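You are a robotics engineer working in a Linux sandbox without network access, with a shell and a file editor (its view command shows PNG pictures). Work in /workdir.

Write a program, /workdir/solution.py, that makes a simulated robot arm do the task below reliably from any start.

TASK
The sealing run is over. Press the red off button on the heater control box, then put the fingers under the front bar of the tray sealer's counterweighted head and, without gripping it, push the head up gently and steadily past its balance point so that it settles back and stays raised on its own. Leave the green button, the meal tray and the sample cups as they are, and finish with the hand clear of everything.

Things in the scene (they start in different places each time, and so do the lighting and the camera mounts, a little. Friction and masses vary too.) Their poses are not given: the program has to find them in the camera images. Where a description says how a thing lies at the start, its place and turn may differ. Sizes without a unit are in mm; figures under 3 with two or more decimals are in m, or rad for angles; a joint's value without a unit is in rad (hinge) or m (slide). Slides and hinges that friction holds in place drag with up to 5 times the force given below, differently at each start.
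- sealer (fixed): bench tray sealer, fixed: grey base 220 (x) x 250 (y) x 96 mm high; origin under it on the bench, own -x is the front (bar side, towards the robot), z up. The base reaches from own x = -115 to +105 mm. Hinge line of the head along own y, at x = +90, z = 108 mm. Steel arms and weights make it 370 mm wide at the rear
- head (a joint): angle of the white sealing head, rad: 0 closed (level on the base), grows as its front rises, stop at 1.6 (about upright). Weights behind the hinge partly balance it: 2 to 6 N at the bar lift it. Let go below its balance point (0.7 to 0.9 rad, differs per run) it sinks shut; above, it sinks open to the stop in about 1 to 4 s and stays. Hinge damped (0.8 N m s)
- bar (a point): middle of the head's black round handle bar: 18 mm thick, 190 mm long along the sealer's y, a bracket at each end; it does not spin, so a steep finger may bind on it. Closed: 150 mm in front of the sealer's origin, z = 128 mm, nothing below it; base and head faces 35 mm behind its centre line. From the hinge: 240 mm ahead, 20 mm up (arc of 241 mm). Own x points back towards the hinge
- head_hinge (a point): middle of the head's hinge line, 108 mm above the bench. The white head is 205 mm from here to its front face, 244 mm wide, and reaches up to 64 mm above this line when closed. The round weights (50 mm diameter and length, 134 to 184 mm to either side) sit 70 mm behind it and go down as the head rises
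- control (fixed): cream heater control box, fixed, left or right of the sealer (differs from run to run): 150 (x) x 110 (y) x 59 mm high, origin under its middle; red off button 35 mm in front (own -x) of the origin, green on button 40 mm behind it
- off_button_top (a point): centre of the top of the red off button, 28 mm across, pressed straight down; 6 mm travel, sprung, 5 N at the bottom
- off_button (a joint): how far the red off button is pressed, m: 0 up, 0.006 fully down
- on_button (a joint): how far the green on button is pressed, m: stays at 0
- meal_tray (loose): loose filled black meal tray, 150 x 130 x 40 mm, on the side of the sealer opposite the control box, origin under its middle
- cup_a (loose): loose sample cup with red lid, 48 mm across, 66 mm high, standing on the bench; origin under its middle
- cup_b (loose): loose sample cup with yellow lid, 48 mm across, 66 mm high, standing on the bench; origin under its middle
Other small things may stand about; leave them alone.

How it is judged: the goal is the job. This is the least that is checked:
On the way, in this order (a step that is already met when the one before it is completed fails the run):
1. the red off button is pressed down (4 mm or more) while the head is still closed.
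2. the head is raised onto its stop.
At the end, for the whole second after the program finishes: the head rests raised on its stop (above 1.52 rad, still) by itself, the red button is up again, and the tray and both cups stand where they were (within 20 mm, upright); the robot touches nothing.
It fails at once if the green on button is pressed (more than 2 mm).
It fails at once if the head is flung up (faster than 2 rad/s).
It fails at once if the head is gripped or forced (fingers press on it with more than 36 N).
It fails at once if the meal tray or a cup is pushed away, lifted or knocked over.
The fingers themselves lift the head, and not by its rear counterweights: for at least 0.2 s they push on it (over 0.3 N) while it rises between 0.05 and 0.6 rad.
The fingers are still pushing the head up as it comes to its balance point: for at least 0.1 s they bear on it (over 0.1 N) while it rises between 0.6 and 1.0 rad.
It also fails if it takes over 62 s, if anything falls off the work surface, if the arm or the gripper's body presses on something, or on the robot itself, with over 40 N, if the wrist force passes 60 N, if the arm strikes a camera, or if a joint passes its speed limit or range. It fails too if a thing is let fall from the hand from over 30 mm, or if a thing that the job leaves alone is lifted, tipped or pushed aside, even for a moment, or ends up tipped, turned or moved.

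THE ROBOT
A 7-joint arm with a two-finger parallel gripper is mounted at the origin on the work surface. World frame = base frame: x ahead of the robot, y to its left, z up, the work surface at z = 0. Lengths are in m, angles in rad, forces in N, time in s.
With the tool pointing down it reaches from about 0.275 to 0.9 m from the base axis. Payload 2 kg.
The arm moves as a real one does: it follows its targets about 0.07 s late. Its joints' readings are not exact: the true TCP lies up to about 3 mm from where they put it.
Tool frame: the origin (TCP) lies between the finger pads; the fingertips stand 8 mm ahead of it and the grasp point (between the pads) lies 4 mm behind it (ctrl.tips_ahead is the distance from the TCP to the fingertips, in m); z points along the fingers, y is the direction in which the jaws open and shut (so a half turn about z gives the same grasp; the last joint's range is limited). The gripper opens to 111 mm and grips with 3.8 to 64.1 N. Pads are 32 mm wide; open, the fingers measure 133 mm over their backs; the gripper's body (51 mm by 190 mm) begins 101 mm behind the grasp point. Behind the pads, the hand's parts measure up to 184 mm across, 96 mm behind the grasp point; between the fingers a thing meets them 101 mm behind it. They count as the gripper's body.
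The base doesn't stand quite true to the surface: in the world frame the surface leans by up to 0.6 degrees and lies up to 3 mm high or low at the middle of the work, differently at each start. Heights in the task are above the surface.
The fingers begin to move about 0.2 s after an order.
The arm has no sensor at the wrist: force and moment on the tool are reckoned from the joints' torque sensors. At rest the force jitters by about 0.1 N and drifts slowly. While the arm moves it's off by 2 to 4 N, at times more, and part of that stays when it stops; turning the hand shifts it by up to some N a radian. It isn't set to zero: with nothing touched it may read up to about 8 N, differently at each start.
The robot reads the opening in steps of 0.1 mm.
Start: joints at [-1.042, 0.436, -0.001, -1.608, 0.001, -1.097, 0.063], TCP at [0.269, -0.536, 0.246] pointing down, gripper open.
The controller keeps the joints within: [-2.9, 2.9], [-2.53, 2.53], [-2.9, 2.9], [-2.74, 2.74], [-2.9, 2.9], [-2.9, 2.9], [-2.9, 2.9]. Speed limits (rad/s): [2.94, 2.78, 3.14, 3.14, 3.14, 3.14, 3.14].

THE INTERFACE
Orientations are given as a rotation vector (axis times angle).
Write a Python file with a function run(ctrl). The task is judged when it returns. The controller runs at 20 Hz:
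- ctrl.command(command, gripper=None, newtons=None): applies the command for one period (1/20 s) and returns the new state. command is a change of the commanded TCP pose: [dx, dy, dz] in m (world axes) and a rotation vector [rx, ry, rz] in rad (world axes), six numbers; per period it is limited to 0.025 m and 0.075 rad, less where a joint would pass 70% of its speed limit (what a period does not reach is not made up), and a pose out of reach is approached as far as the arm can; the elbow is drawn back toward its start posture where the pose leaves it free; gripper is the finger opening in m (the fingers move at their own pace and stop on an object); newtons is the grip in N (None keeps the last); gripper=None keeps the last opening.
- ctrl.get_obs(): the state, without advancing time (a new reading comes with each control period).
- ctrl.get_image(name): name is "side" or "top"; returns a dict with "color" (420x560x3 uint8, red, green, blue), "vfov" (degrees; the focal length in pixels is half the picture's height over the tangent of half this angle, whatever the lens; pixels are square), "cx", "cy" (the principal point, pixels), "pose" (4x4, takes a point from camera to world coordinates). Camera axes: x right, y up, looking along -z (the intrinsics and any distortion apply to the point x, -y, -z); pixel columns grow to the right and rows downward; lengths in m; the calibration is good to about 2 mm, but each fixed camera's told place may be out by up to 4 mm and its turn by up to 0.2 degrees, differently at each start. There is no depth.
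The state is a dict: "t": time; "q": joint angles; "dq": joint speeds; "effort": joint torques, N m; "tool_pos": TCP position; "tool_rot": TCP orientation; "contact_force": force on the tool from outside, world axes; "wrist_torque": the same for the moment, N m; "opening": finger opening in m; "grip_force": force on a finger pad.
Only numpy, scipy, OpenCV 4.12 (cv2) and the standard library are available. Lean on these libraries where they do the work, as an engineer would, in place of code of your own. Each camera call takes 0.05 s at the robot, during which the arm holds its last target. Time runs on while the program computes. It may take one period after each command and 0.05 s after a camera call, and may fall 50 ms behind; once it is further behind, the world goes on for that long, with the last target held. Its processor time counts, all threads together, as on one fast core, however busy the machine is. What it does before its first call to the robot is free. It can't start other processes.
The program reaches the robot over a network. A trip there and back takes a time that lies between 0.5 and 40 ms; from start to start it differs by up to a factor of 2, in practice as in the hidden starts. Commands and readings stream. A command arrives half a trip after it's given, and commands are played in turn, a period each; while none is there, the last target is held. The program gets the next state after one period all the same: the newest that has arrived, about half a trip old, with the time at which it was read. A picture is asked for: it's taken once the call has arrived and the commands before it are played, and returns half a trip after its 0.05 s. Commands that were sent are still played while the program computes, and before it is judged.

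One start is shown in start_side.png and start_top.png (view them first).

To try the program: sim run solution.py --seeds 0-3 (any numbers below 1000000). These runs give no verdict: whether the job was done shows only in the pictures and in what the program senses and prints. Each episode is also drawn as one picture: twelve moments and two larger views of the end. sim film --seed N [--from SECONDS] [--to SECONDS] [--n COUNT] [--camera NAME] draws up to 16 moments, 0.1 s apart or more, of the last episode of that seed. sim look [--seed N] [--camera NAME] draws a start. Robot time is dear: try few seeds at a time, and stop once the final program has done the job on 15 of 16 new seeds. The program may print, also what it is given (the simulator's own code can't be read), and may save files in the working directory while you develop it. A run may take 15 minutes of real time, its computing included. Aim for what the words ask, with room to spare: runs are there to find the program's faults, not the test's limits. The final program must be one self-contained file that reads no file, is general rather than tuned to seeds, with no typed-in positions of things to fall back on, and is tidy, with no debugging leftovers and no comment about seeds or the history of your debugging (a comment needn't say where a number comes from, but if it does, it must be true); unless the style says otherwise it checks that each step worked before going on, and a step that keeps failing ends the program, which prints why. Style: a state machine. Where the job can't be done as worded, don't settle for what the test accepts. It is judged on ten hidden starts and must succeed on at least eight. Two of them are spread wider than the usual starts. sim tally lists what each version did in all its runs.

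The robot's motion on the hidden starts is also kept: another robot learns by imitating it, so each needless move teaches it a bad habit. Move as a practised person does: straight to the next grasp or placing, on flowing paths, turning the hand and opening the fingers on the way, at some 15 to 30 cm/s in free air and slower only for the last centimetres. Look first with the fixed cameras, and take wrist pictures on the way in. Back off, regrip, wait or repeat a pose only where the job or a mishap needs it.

View /workdir/start_side.png

View /workdir/start_top.png

```bash
cd /workdir; ls -la; sim --help; sim run --help; sim look --help; sim film --help; python -V; nproc
```

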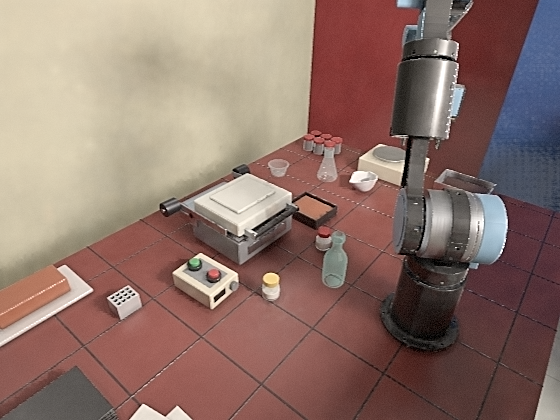

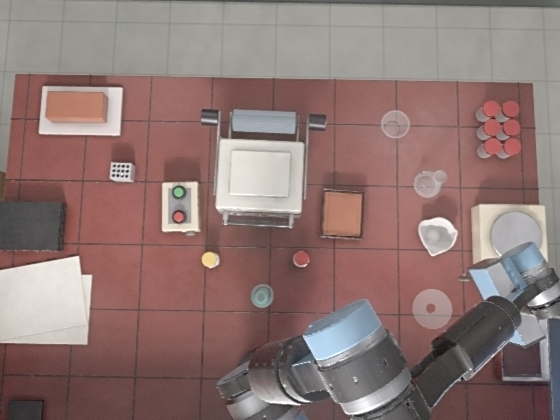

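```text
total 664
drwxr-xr-x  3 agent agent   4096 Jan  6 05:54 .
drwxr-xr-x 23 root  root    4096 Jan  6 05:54 ..
drwxr-xr-x  2 agent agent   4096 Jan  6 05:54 pics
-rw-r--r--  1 agent agent 360496 Jan  1  1970 start_side.png
-rw-r--r--  1 agent agent 300054 Jan  1  1970 start_top.png
usage: sim [-h] {run,look,film,tally} ...

positional arguments:
  {run,look,film,tally}

options:
  -h, --help            show this help message and exit
usage: sim run [-h] [--seeds SEEDS] [--film] program

positional arguments:
  program

options:
  -h, --help     show this help message and exit
  --seeds SEEDS
  --film
usage: sim look [-h] [--seed SEED] [--camera CAMERA]

options:
  -h, --help       show this help message and exit
  --seed SEED
  --camera CAMERA
usage: sim film [-h] [--seed SEED] [--from START] [--to STOP] [--n N]
                [--camera CAMERA]

options:
  -h, --help       show this help message and exit
  --seed SEED
  --from START
  --to STOP
  --n N
  --camera CAMERA
Python 3.13.15
4
```

```bash
cd /workdir; for s in 0 1 2 3 4 5; do sim look --seed $s; done; ls -la pics; sim tally; python -c "import cv2,scipy,numpy;print(cv2.__version__,scipy.__version__,numpy.__version__)"; pip list 2>/dev/null
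```

```text
picture: /workdir/pics/look_1.png
picture: /workdir/pics/look_2.png
picture: /workdir/pics/look_3.png
picture: /workdir/pics/look_4.png
picture: /workdir/pics/look_5.png
picture: /workdir/pics/look_6.png
total 2100
drwxr-xr-x 2 agent agent   4096 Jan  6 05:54 .
drwxr-xr-x 3 agent agent   4096 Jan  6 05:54 ..
-rw-r--r-- 1 agent agent 356161 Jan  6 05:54 look_1.png
-rw-r--r-- 1 agent agent 363229 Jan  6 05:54 look_2.png
-rw-r--r-- 1 agent agent 350325 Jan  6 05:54 look_3.png
-rw-r--r-- 1 agent agent 358976 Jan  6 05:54 look_4.png
-rw-r--r-- 1 agent agent 352107 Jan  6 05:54 look_5.png
-rw-r--r-- 1 agent agent 352944 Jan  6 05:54 look_6.png
no runs yet
4.12.0 1.16.1 2.3.5
```

View /workdir/pics/look_1.png

View /workdir/pics/look_2.png

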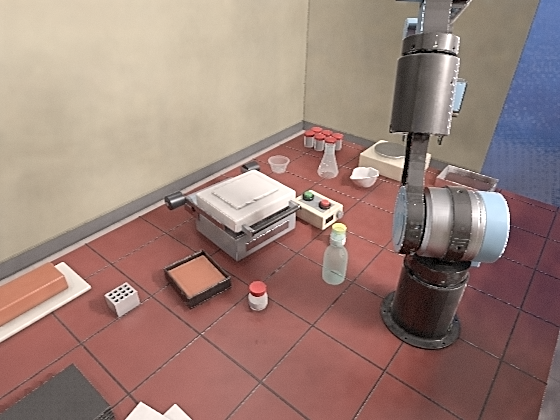

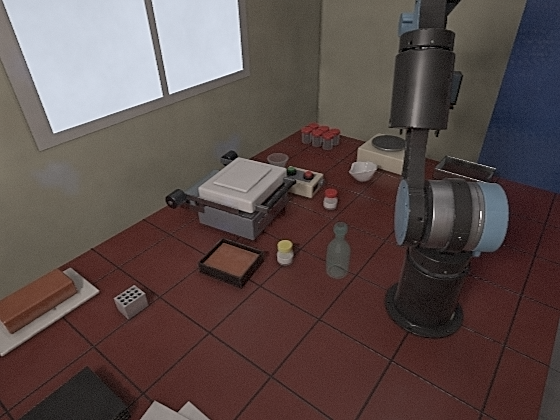

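```bash
cd /workdir; mkdir -p data; cat > grab.py <<'E'
import pickle, time, os, numpy as np
def run(ctrl):
    d={n:ctrl.get_image(n) for n in("top","side")}
    d['obs']=ctrl.get_obs()
    k=len(os.listdir('/workdir/data'))
    h=abs(hash(d['top']['pose'].tobytes()))%100000
    pickle.dump(d,open(f'/workdir/data/g_{time.time():.3f}_{h}.pkl','wb'))
    np.set_printoptions(precision=4,suppress=True)
    print(h,[a for a in dir(ctrl) if a[0]!='_'],ctrl.tips_ahead)
    for n in("top","side"): print({k:v for k,v in d[n].items() if k!='color'})
    print(d['obs'])
E
sim run grab.py --seeds 0-1; ls data
```

```text
seed 0: ran (1.46 s)
  peaks (forces smoothed over 0.04 s; joint_speed as a share of its limit): {'wrist_N': 0.02, 'joint_speed': 0.0}
  printed:
    75608 ['MotionError', 'command', 'get_image', 'get_obs', 'tips_ahead'] 0.008
    {'vfov': 47.214298747810346, 'cx': 278.71378277591754, 'cy': 210.5029625210019, 'pose': array([[-0.0059,  0.9925, -0.1221,  0.3251],
           [-1.    , -0.0064, -0.0034, -0.0431],
           [-0.0042,  0.1221,  0.9925,  1.4982],
           [ 0.    ,  0.    ,  0.    ,  1.    ]])}
    {'vfov': 57.49718388336181, 'cx': 279.93350131937905, 'cy': 209.60992068401126, 'pose': array([[-0.7773,  0.3646, -0.5126, -0.1299],
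           [-0.629 , -0.4366,  0.6433,  0.7508],
           [ 0.0107,  0.8225,  0.5687,  0.7969],
           [ 0.    ,  0.    ,  0.    ,  1.    ]])}
    {'t': 0.15, 'q': array([-1.0416,  0.437 , -0.0011, -1.6082,  0.0007, -1.0971,  0.063 ]), 'dq': array([-0.0002,  0.0002,  0.0002, -0.0002,  0.0007, -0.0006,  0.0005]), 'effort': array([ -2.2399, -41.9272,  -4.0683,  17.9242,  -1.6554,   0.5514,
             0.1303]), 'tool_pos': array([ 0.269 , -0.5363,  0.2461]), 'tool_rot': array([-2.673 ,  1.6498,  0.0009]), 'contact_force': array([ 2.1802,  3.005 , -4.9336]), 'wrist_torque': array([ 0.4703, -0.1452,  0.1302]), 'grip_force': 0.0, 'opening': 0.11114199999999999}
seed 1: ran (1.46 s)
  peaks (forces smoothed over 0.04 s; joint_speed as a share of its limit): {'wrist_N': 0.02, 'joint_speed': 0.0}
  printed:
    12818 ['MotionError', 'command', 'get_image', 'get_obs', 'tips_ahead'] 0.008
    {'vfov': 47.214298747810346, 'cx': 278.71378277591754, 'cy': 210.5029625210019, 'pose': array([[-0.0201,  0.9924, -0.1211,  0.3224],
           [-0.9998, -0.0202,  0.0003, -0.0242],
           [-0.0021,  0.1211,  0.9926,  1.5195],
           [ 0.    ,  0.    ,  0.    ,  1.    ]])}
    {'vfov': 57.49718388336181, 'cx': 279.93350131937905, 'cy': 209.60992068401126, 'pose': array([[-0.7934,  0.343 , -0.5029, -0.1238],
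           [-0.6086, -0.4631,  0.6443,  0.7702],
           [-0.0119,  0.8173,  0.5762,  0.8085],
           [ 0.    ,  0.    ,  0.    ,  1.    ]])}
    {'t': 0.1417, 'q': array([-1.0416,  0.4363, -0.0011, -1.6082,  0.0007, -1.0971,  0.063 ]), 'dq': array([ 0.0003,  0.0005, -0.0005,  0.0003, -0.0005, -0.0014,  0.0003]), 'effort': array([  1.2614, -45.8313,  -1.4646,  14.6996,  -0.4712,  -0.414 ,
            -0.0401]), 'tool_pos': array([ 0.269 , -0.5363,  0.2465]), 'tool_rot': array([-2.6732,  1.65  , -0.0001]), 'contact_force': array([ 0.1064, -3.7407, -1.33  ]), 'wrist_torque': array([ 0.0051,  0.0135, -0.0425]), 'grip_force': 0.0, 'opening': 0.11114199999999999}
2 run
g_1799214925.157_12818.pkl
g_1799214925.480_75608.pkl
```

```bash
cd /workdir; mv data/*75608.pkl data/s0.pkl; mv data/*12818.pkl data/s1.pkl
cat > grab.py <<'E'
import pickle, numpy as np
def run(ctrl):
    d={n:ctrl.get_image(n) for n in("top","side")}
    d['obs']=ctrl.get_obs()
    h=int(abs(d['top']['pose'][:3,3].sum())*1e8)
    pickle.dump(d,open(f'/workdir/data/g_{h}.pkl','wb'))
    print('ID',h)
E
cat > ren.py <<'E'
import sys,re,os
s=None
for l in sys.stdin:
    m=re.match(r'seed (\d+)',l)
    if m:s=m[1]
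    m=re.search(r'ID (\d+)',l)
    if m: os.rename(f'data/g_{m[1]}.pkl',f'data/s{s}.pkl')
E
sim run grab.py --seeds 2-19 | python ren.py; ls data
cat > mont.py <<'E'
import pickle,cv2,numpy as np
for n,(x0,y0,x1,y1) in dict(top=(110,60,450,340),side=(110,110,450,350)).items():
    ims=[]
    for s in range(20):
        im=pickle.load(open(f'data/s{s}.pkl','rb'))[n]['color'][y0:y1,x0:x1,::-1].copy()
        cv2.putText(im,str(s),(3,15),0,.5,(0,255,255),1); ims.append(im)
    cv2.imwrite(f'pics/m_{n}.png',np.vstack([np.hstack(ims[i:i+5]) for i in range(0,20,5)]))
E
python mont.py
```

View /workdir/pics/m_top.png

View /workdir/pics/m_side.png

```text
s0.pkl
s1.pkl
s10.pkl
s11.pkl
s12.pkl
s13.pkl
s14.pkl
s15.pkl
s16.pkl
s17.pkl
s18.pkl
s19.pkl
s2.pkl
s3.pkl
s4.pkl
s5.pkl
s6.pkl
s7.pkl
s8.pkl
s9.pkl
```

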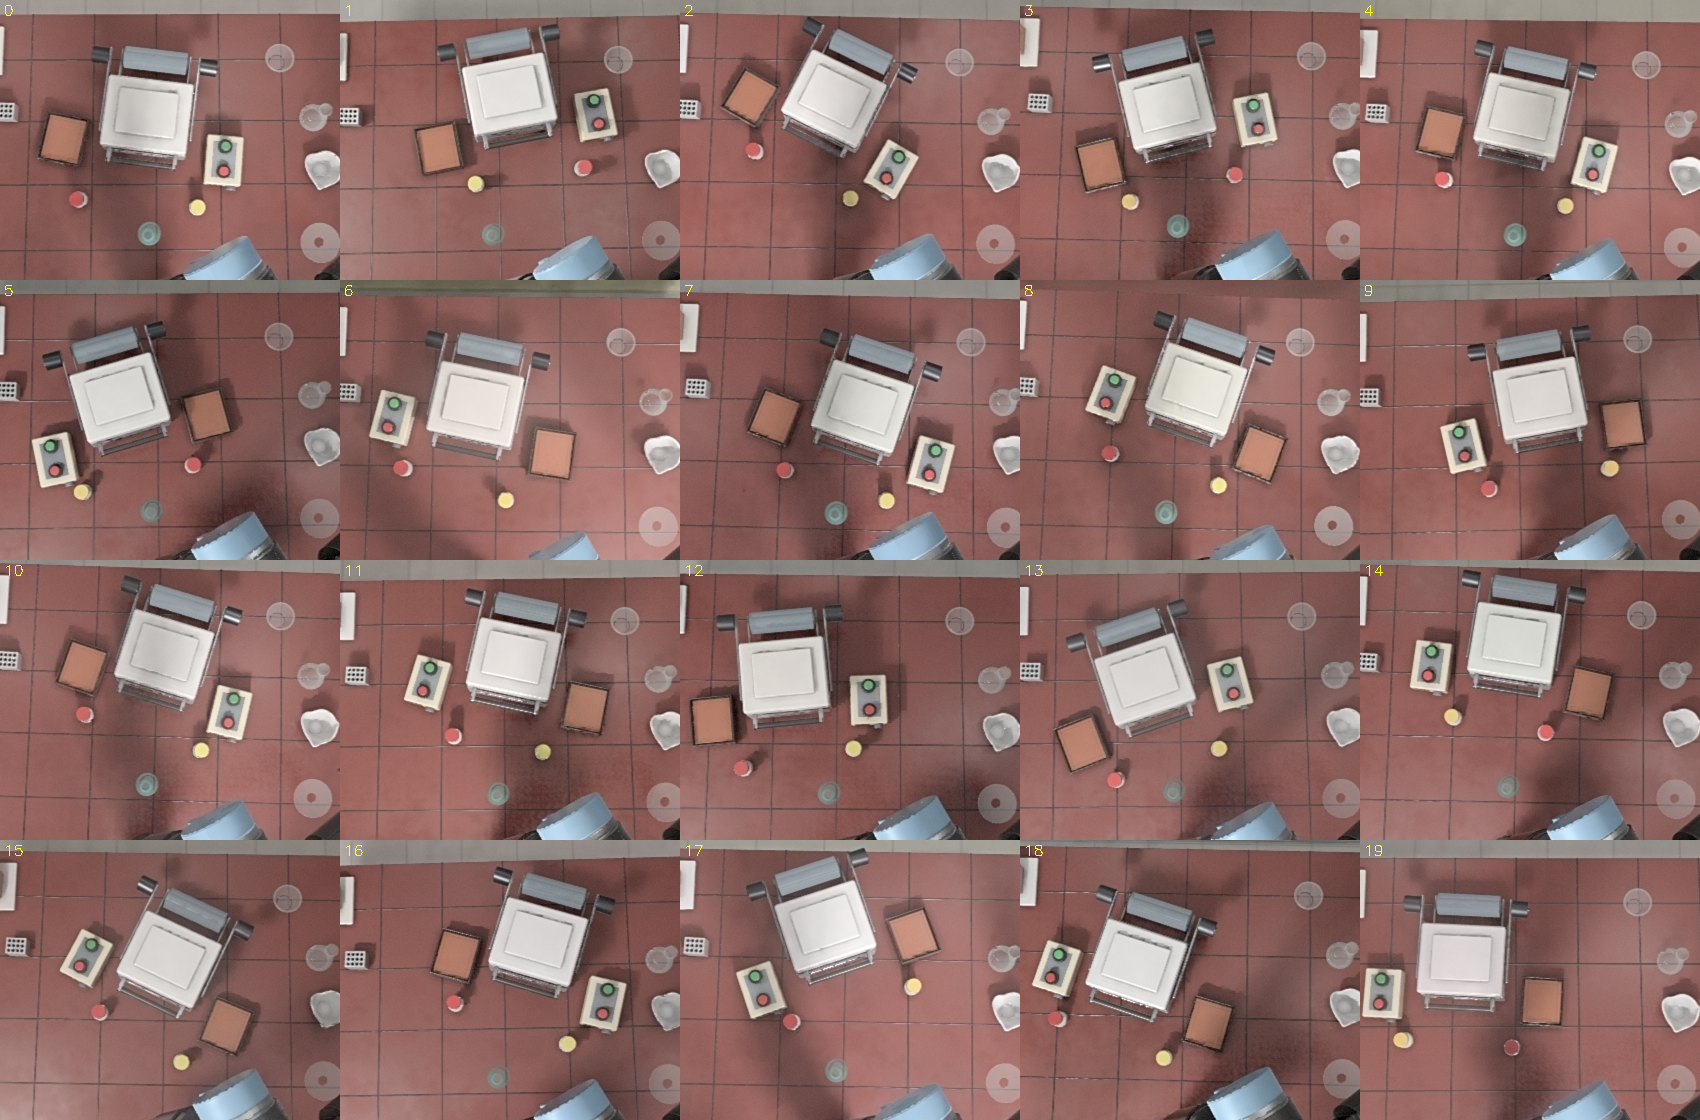

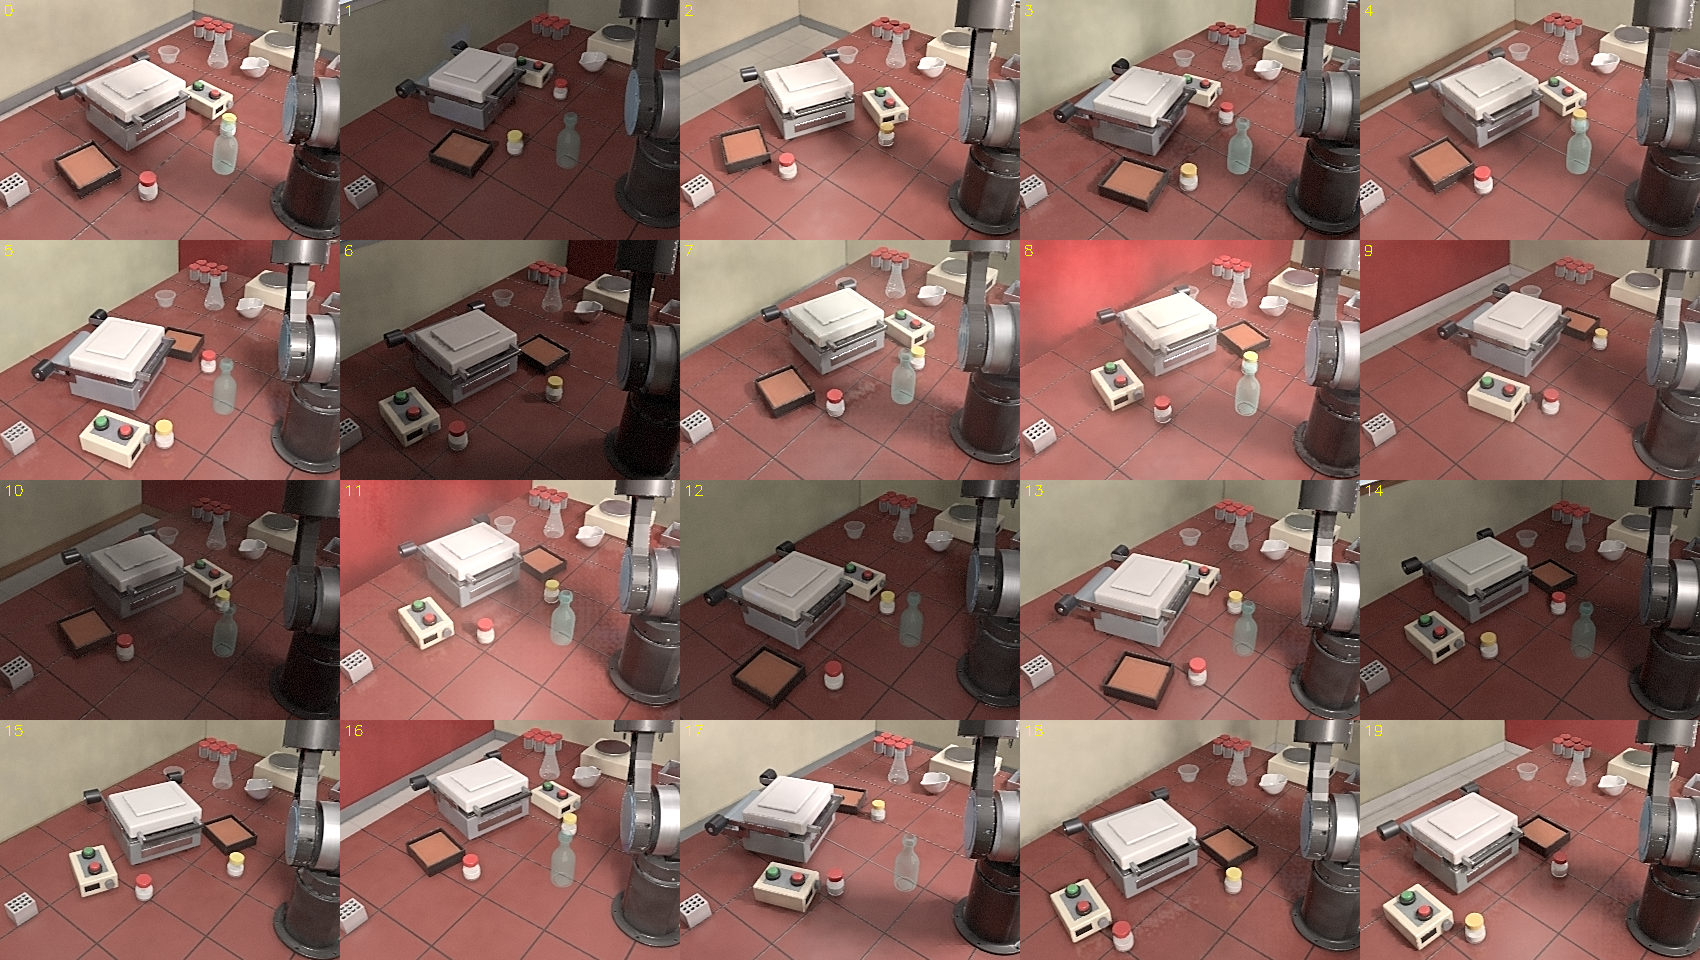

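```bash
cd /workdir; cat > z.py <<'E'
import pickle,cv2,numpy as np
a=[]
for s in (0,5):
    d=pickle.load(open(f'data/s{s}.pkl','rb'))
    t=cv2.resize(d['top']['color'][90:310,140:360,::-1],None,fx=4,fy=4,interpolation=cv2.INTER_CUBIC)
    u=cv2.resize(d['side']['color'][120:340,140:360,::-1],None,fx=4,fy=4,interpolation=cv2.INTER_CUBIC)
    a.append(np.hstack([t,u]))
cv2.imwrite('pics/z.png',np.vstack(a))
E
python z.py
```

View /workdir/pics/z.png

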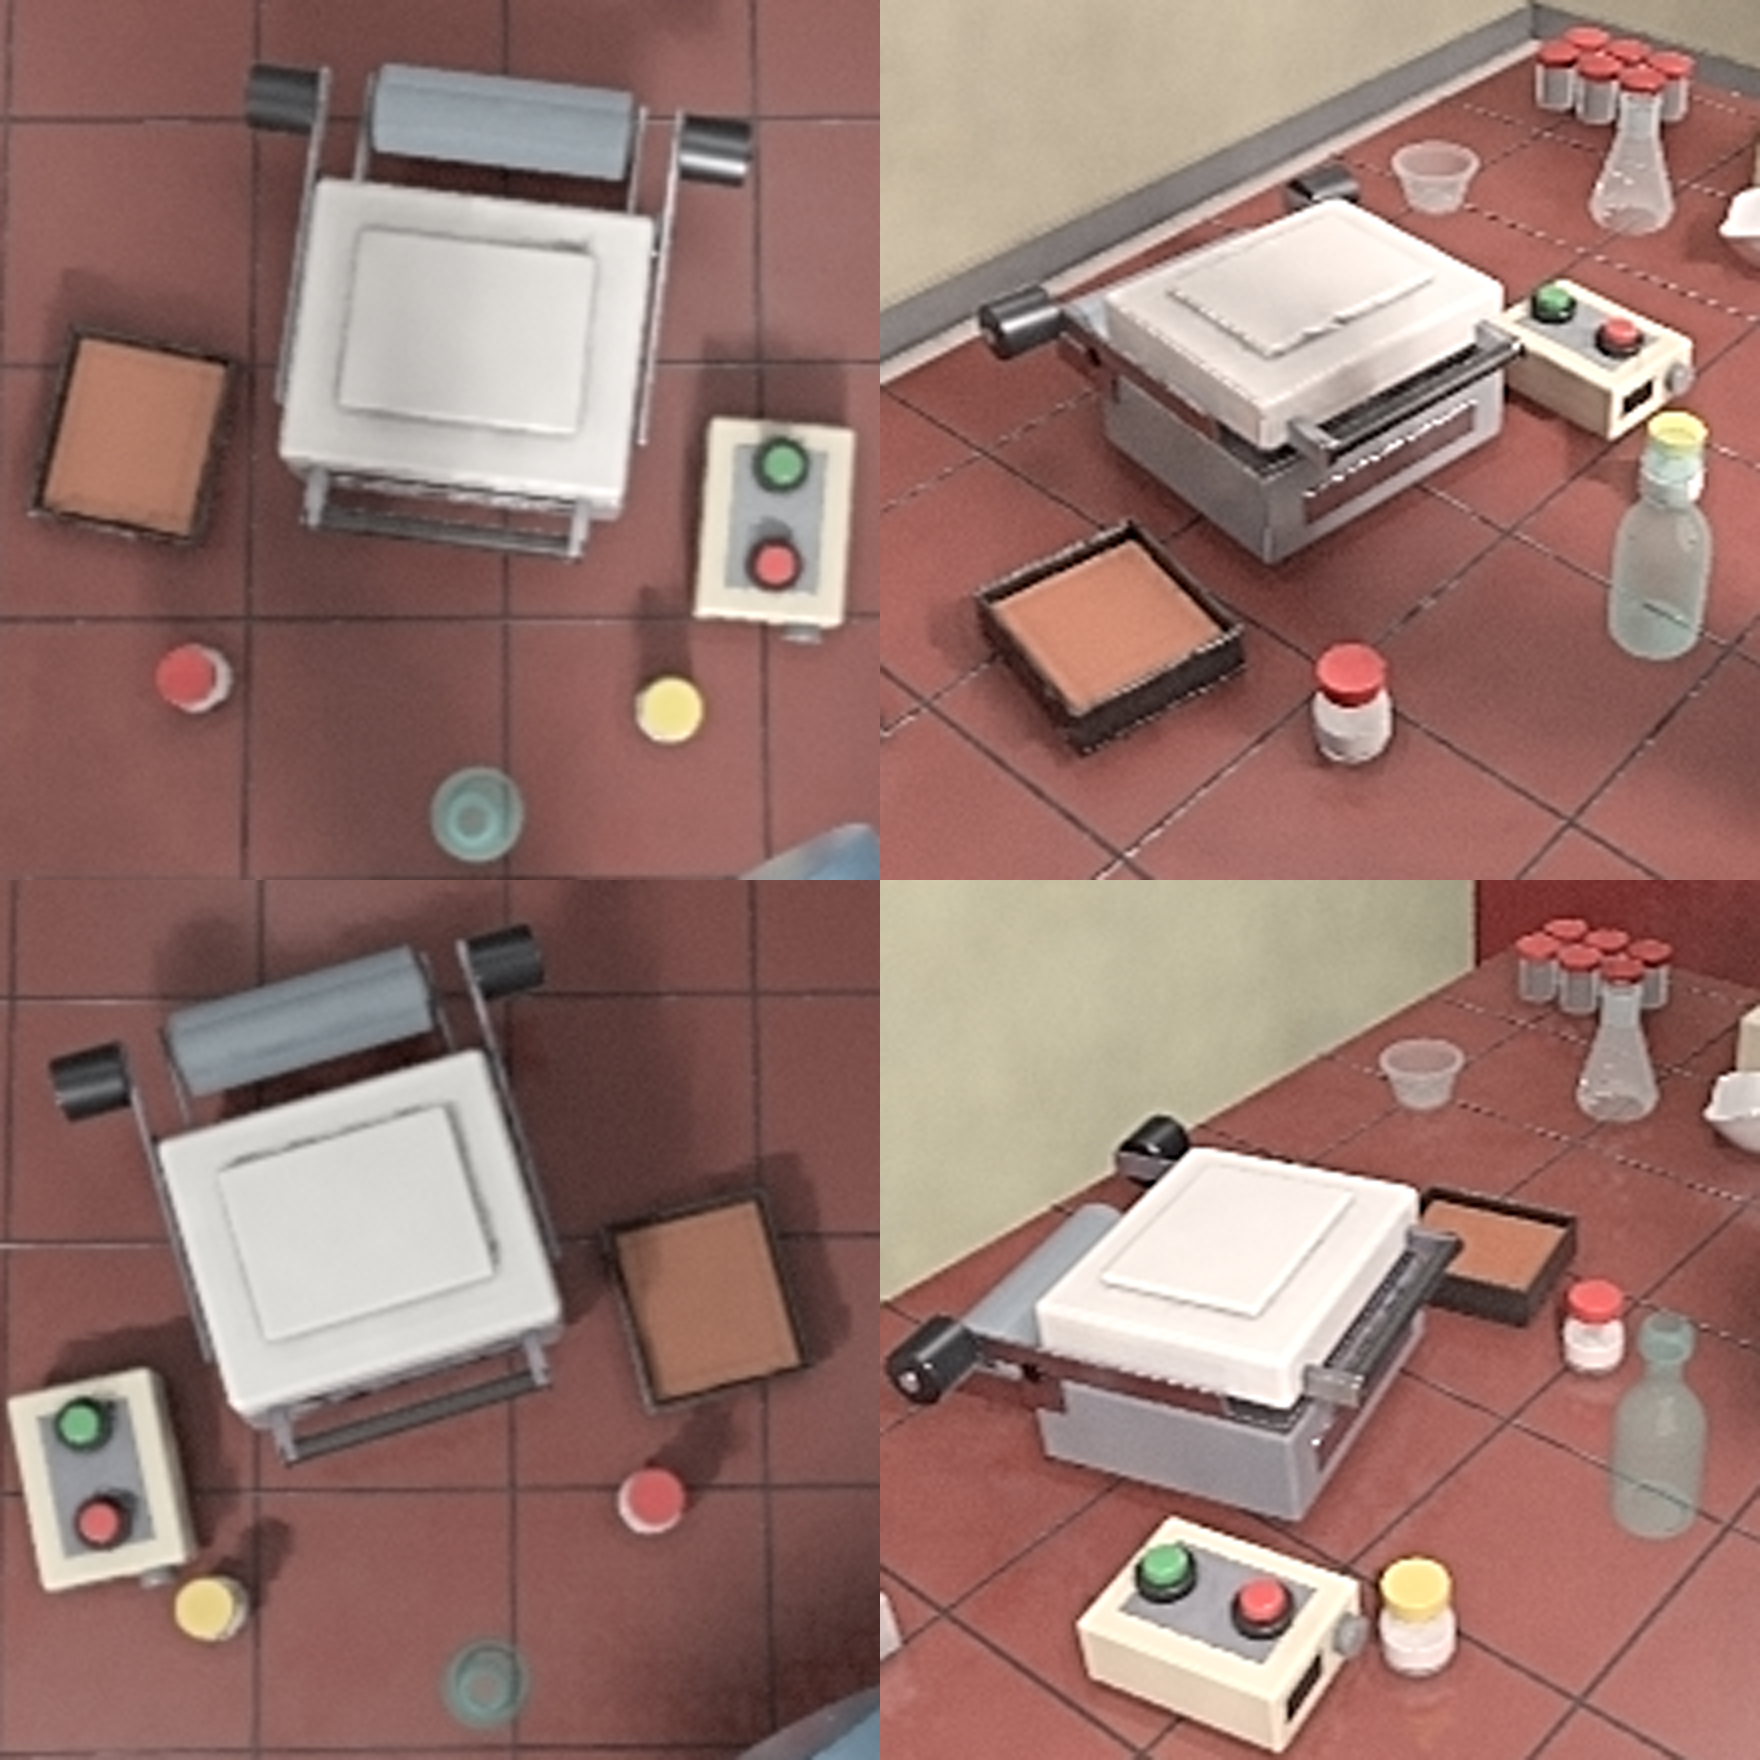

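```bash
cd /workdir; cat > p0.py <<'E'
import pickle,cv2,numpy as np
np.set_printoptions(precision=4,suppress=True,linewidth=150)
class Cam:
    def __init__(s,d):
        s.im=d['color'];s.f=s.im.shape[0]/2/np.tan(np.radians(d['vfov'])/2);s.c=np.array([d['cx'],d['cy']]);s.R=d['pose'][:3,:3]*[1,-1,-1];s.o=d['pose'][:3,3]
    def proj(s,P):
        p=(np.asarray(P)-s.o)@s.R;return p[...,:2]/p[...,2:]*s.f+s.c
    def ray(s,uv):
        uv=np.asarray(uv,float);return np.concatenate([(uv-s.c)/s.f,np.ones(uv.shape[:-1]+(1,))],-1)@s.R.T
    def back(s,uv,z):
        r=s.ray(uv);return s.o+r*((z-s.o[2])/r[...,2:])
def load(s):
    d=pickle.load(open(f'data/s{s}.pkl','rb'));return Cam(d['top']),Cam(d['side'])
def rough(t):
    hsv=cv2.cvtColor(cv2.GaussianBlur(t.im,(3,3),0),cv2.COLOR_RGB2HSV)
    m=((hsv[...,1]<40)&(hsv[...,2]>175)).astype(np.uint8)
    m=cv2.morphologyEx(m,cv2.MORPH_OPEN,np.ones((5,5)))
    best=None
    for c in cv2.findContours(m,cv2.RETR_EXTERNAL,cv2.CHAIN_APPROX_NONE)[0]:
        P=t.back(c[:,0],.16)[:,:2].astype(np.float32)*1000
        (x,y),(w,h),a=cv2.minAreaRect(P)
        if w>h:w,h,a=h,w,a+90
        e=abs(w-205)+abs(h-244)
        if best is None or e<best[0]:best=(e,x/1e3,y/1e3,np.radians((a+90)%180-90),w,h)
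    return best
if __name__=='__main__':
  acc={}
  for s in range(20):
    t,sd=load(s);b=rough(t);print(s,np.array(b))
    _,x,y,a,_,_=b
    g=np.mgrid[260:-260:-.6,260:-260:-.6]/1000
    for z in(.128,.164):
        P=np.stack([x+np.cos(a)*g[0]-np.sin(a)*g[1],y+np.sin(a)*g[0]+np.cos(a)*g[1],g[0]*0+z],-1)
        for n,c in(('t',t),('s',sd)):
            uv=c.proj(P).astype(np.float32)
            acc.setdefault((z,n),[]).append(cv2.remap(c.im,uv[...,0],uv[...,1],cv2.INTER_CUBIC))
    hsv=cv2.cvtColor(t.im,cv2.COLOR_RGB2HSV)
    m=((hsv[...,0]>70)&(hsv[...,0]<95)&(hsv[...,1]>30));m[:270]=0;m[:,:200]=0;m[:,300:]=0;m[325:]=0
    if m.sum()>30: v,u=np.nonzero(m);print('    bottle',t.back([u.mean(),v.mean()],.1))
  o={k:np.mean(v,0).astype(np.uint8)[...,::-1].copy() for k,v in acc.items()}
  cv2.imwrite('pics/z.png',np.vstack([np.hstack([o[z,'t'],o[z,'s']]) for z in(.128,.164)]))
E
python p0.py
```

View /workdir/pics/z.png

```text
0 [  7.8492   0.5892   0.0231  -0.1223 212.1212 243.272 ]
    bottle [0.2537 0.0219 0.1   ]
1 [  2.2616   0.6557  -0.0271   0.1791 204.8055 241.9329]
2 [  4.5754   0.6442   0.0108  -0.4416 207.3343 241.7588]
3 [  6.8386   0.5969   0.0544   0.2738 209.0945 241.2559]
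    bottle [0.2509 0.0165 0.1   ]
4 [  2.4342   0.5971   0.003   -0.2052 206.801  243.3668]
    bottle [0.2485 0.019  0.1   ]
5 [  3.8266   0.5761   0.1058   0.2772 204.4711 240.7023]
6 [ 19.2783   0.5676   0.0509  -0.1888 213.82   254.4583]
7 [  5.6225   0.5551  -0.0537  -0.3027 206.7354 240.1129]
    bottle [0.2494 0.0165 0.1   ]
8 [  8.2475   0.6089  -0.0604  -0.3066 210.9045 241.657 ]
    bottle [0.2477 0.0176 0.1   ]
9 [  3.1223   0.5899  -0.0635   0.1538 205.4022 241.28  ]
10 [  3.4862   0.6334  -0.0247  -0.2787 207.8792 243.393 ]
    bottle [0.2436 0.0184 0.1   ]
11 [  9.4508   0.6348  -0.0298  -0.2111 210.8    240.3492]
12 [  4.1733   0.5885   0.1557   0.1044 205.8527 240.6794]
13 [  3.2806   0.5783   0.0996   0.3236 205.989  241.7084]
14 [  3.7072   0.6629   0.0131  -0.1274 206.6808 241.9736]
15 [  4.4406   0.5664  -0.0116  -0.433  204.6894 239.8701]
16 [  4.7827   0.64    -0.106   -0.3064 207.8566 242.0739]
17 [ 17.4994   0.6566   0.0576   0.3303 221.2702 242.7708]
18 [  5.3097   0.5384   0.1398  -0.2943 209.319  243.0093]
19 [  2.2079   0.5852   0.1566  -0.048  204.8699 241.9222]
```

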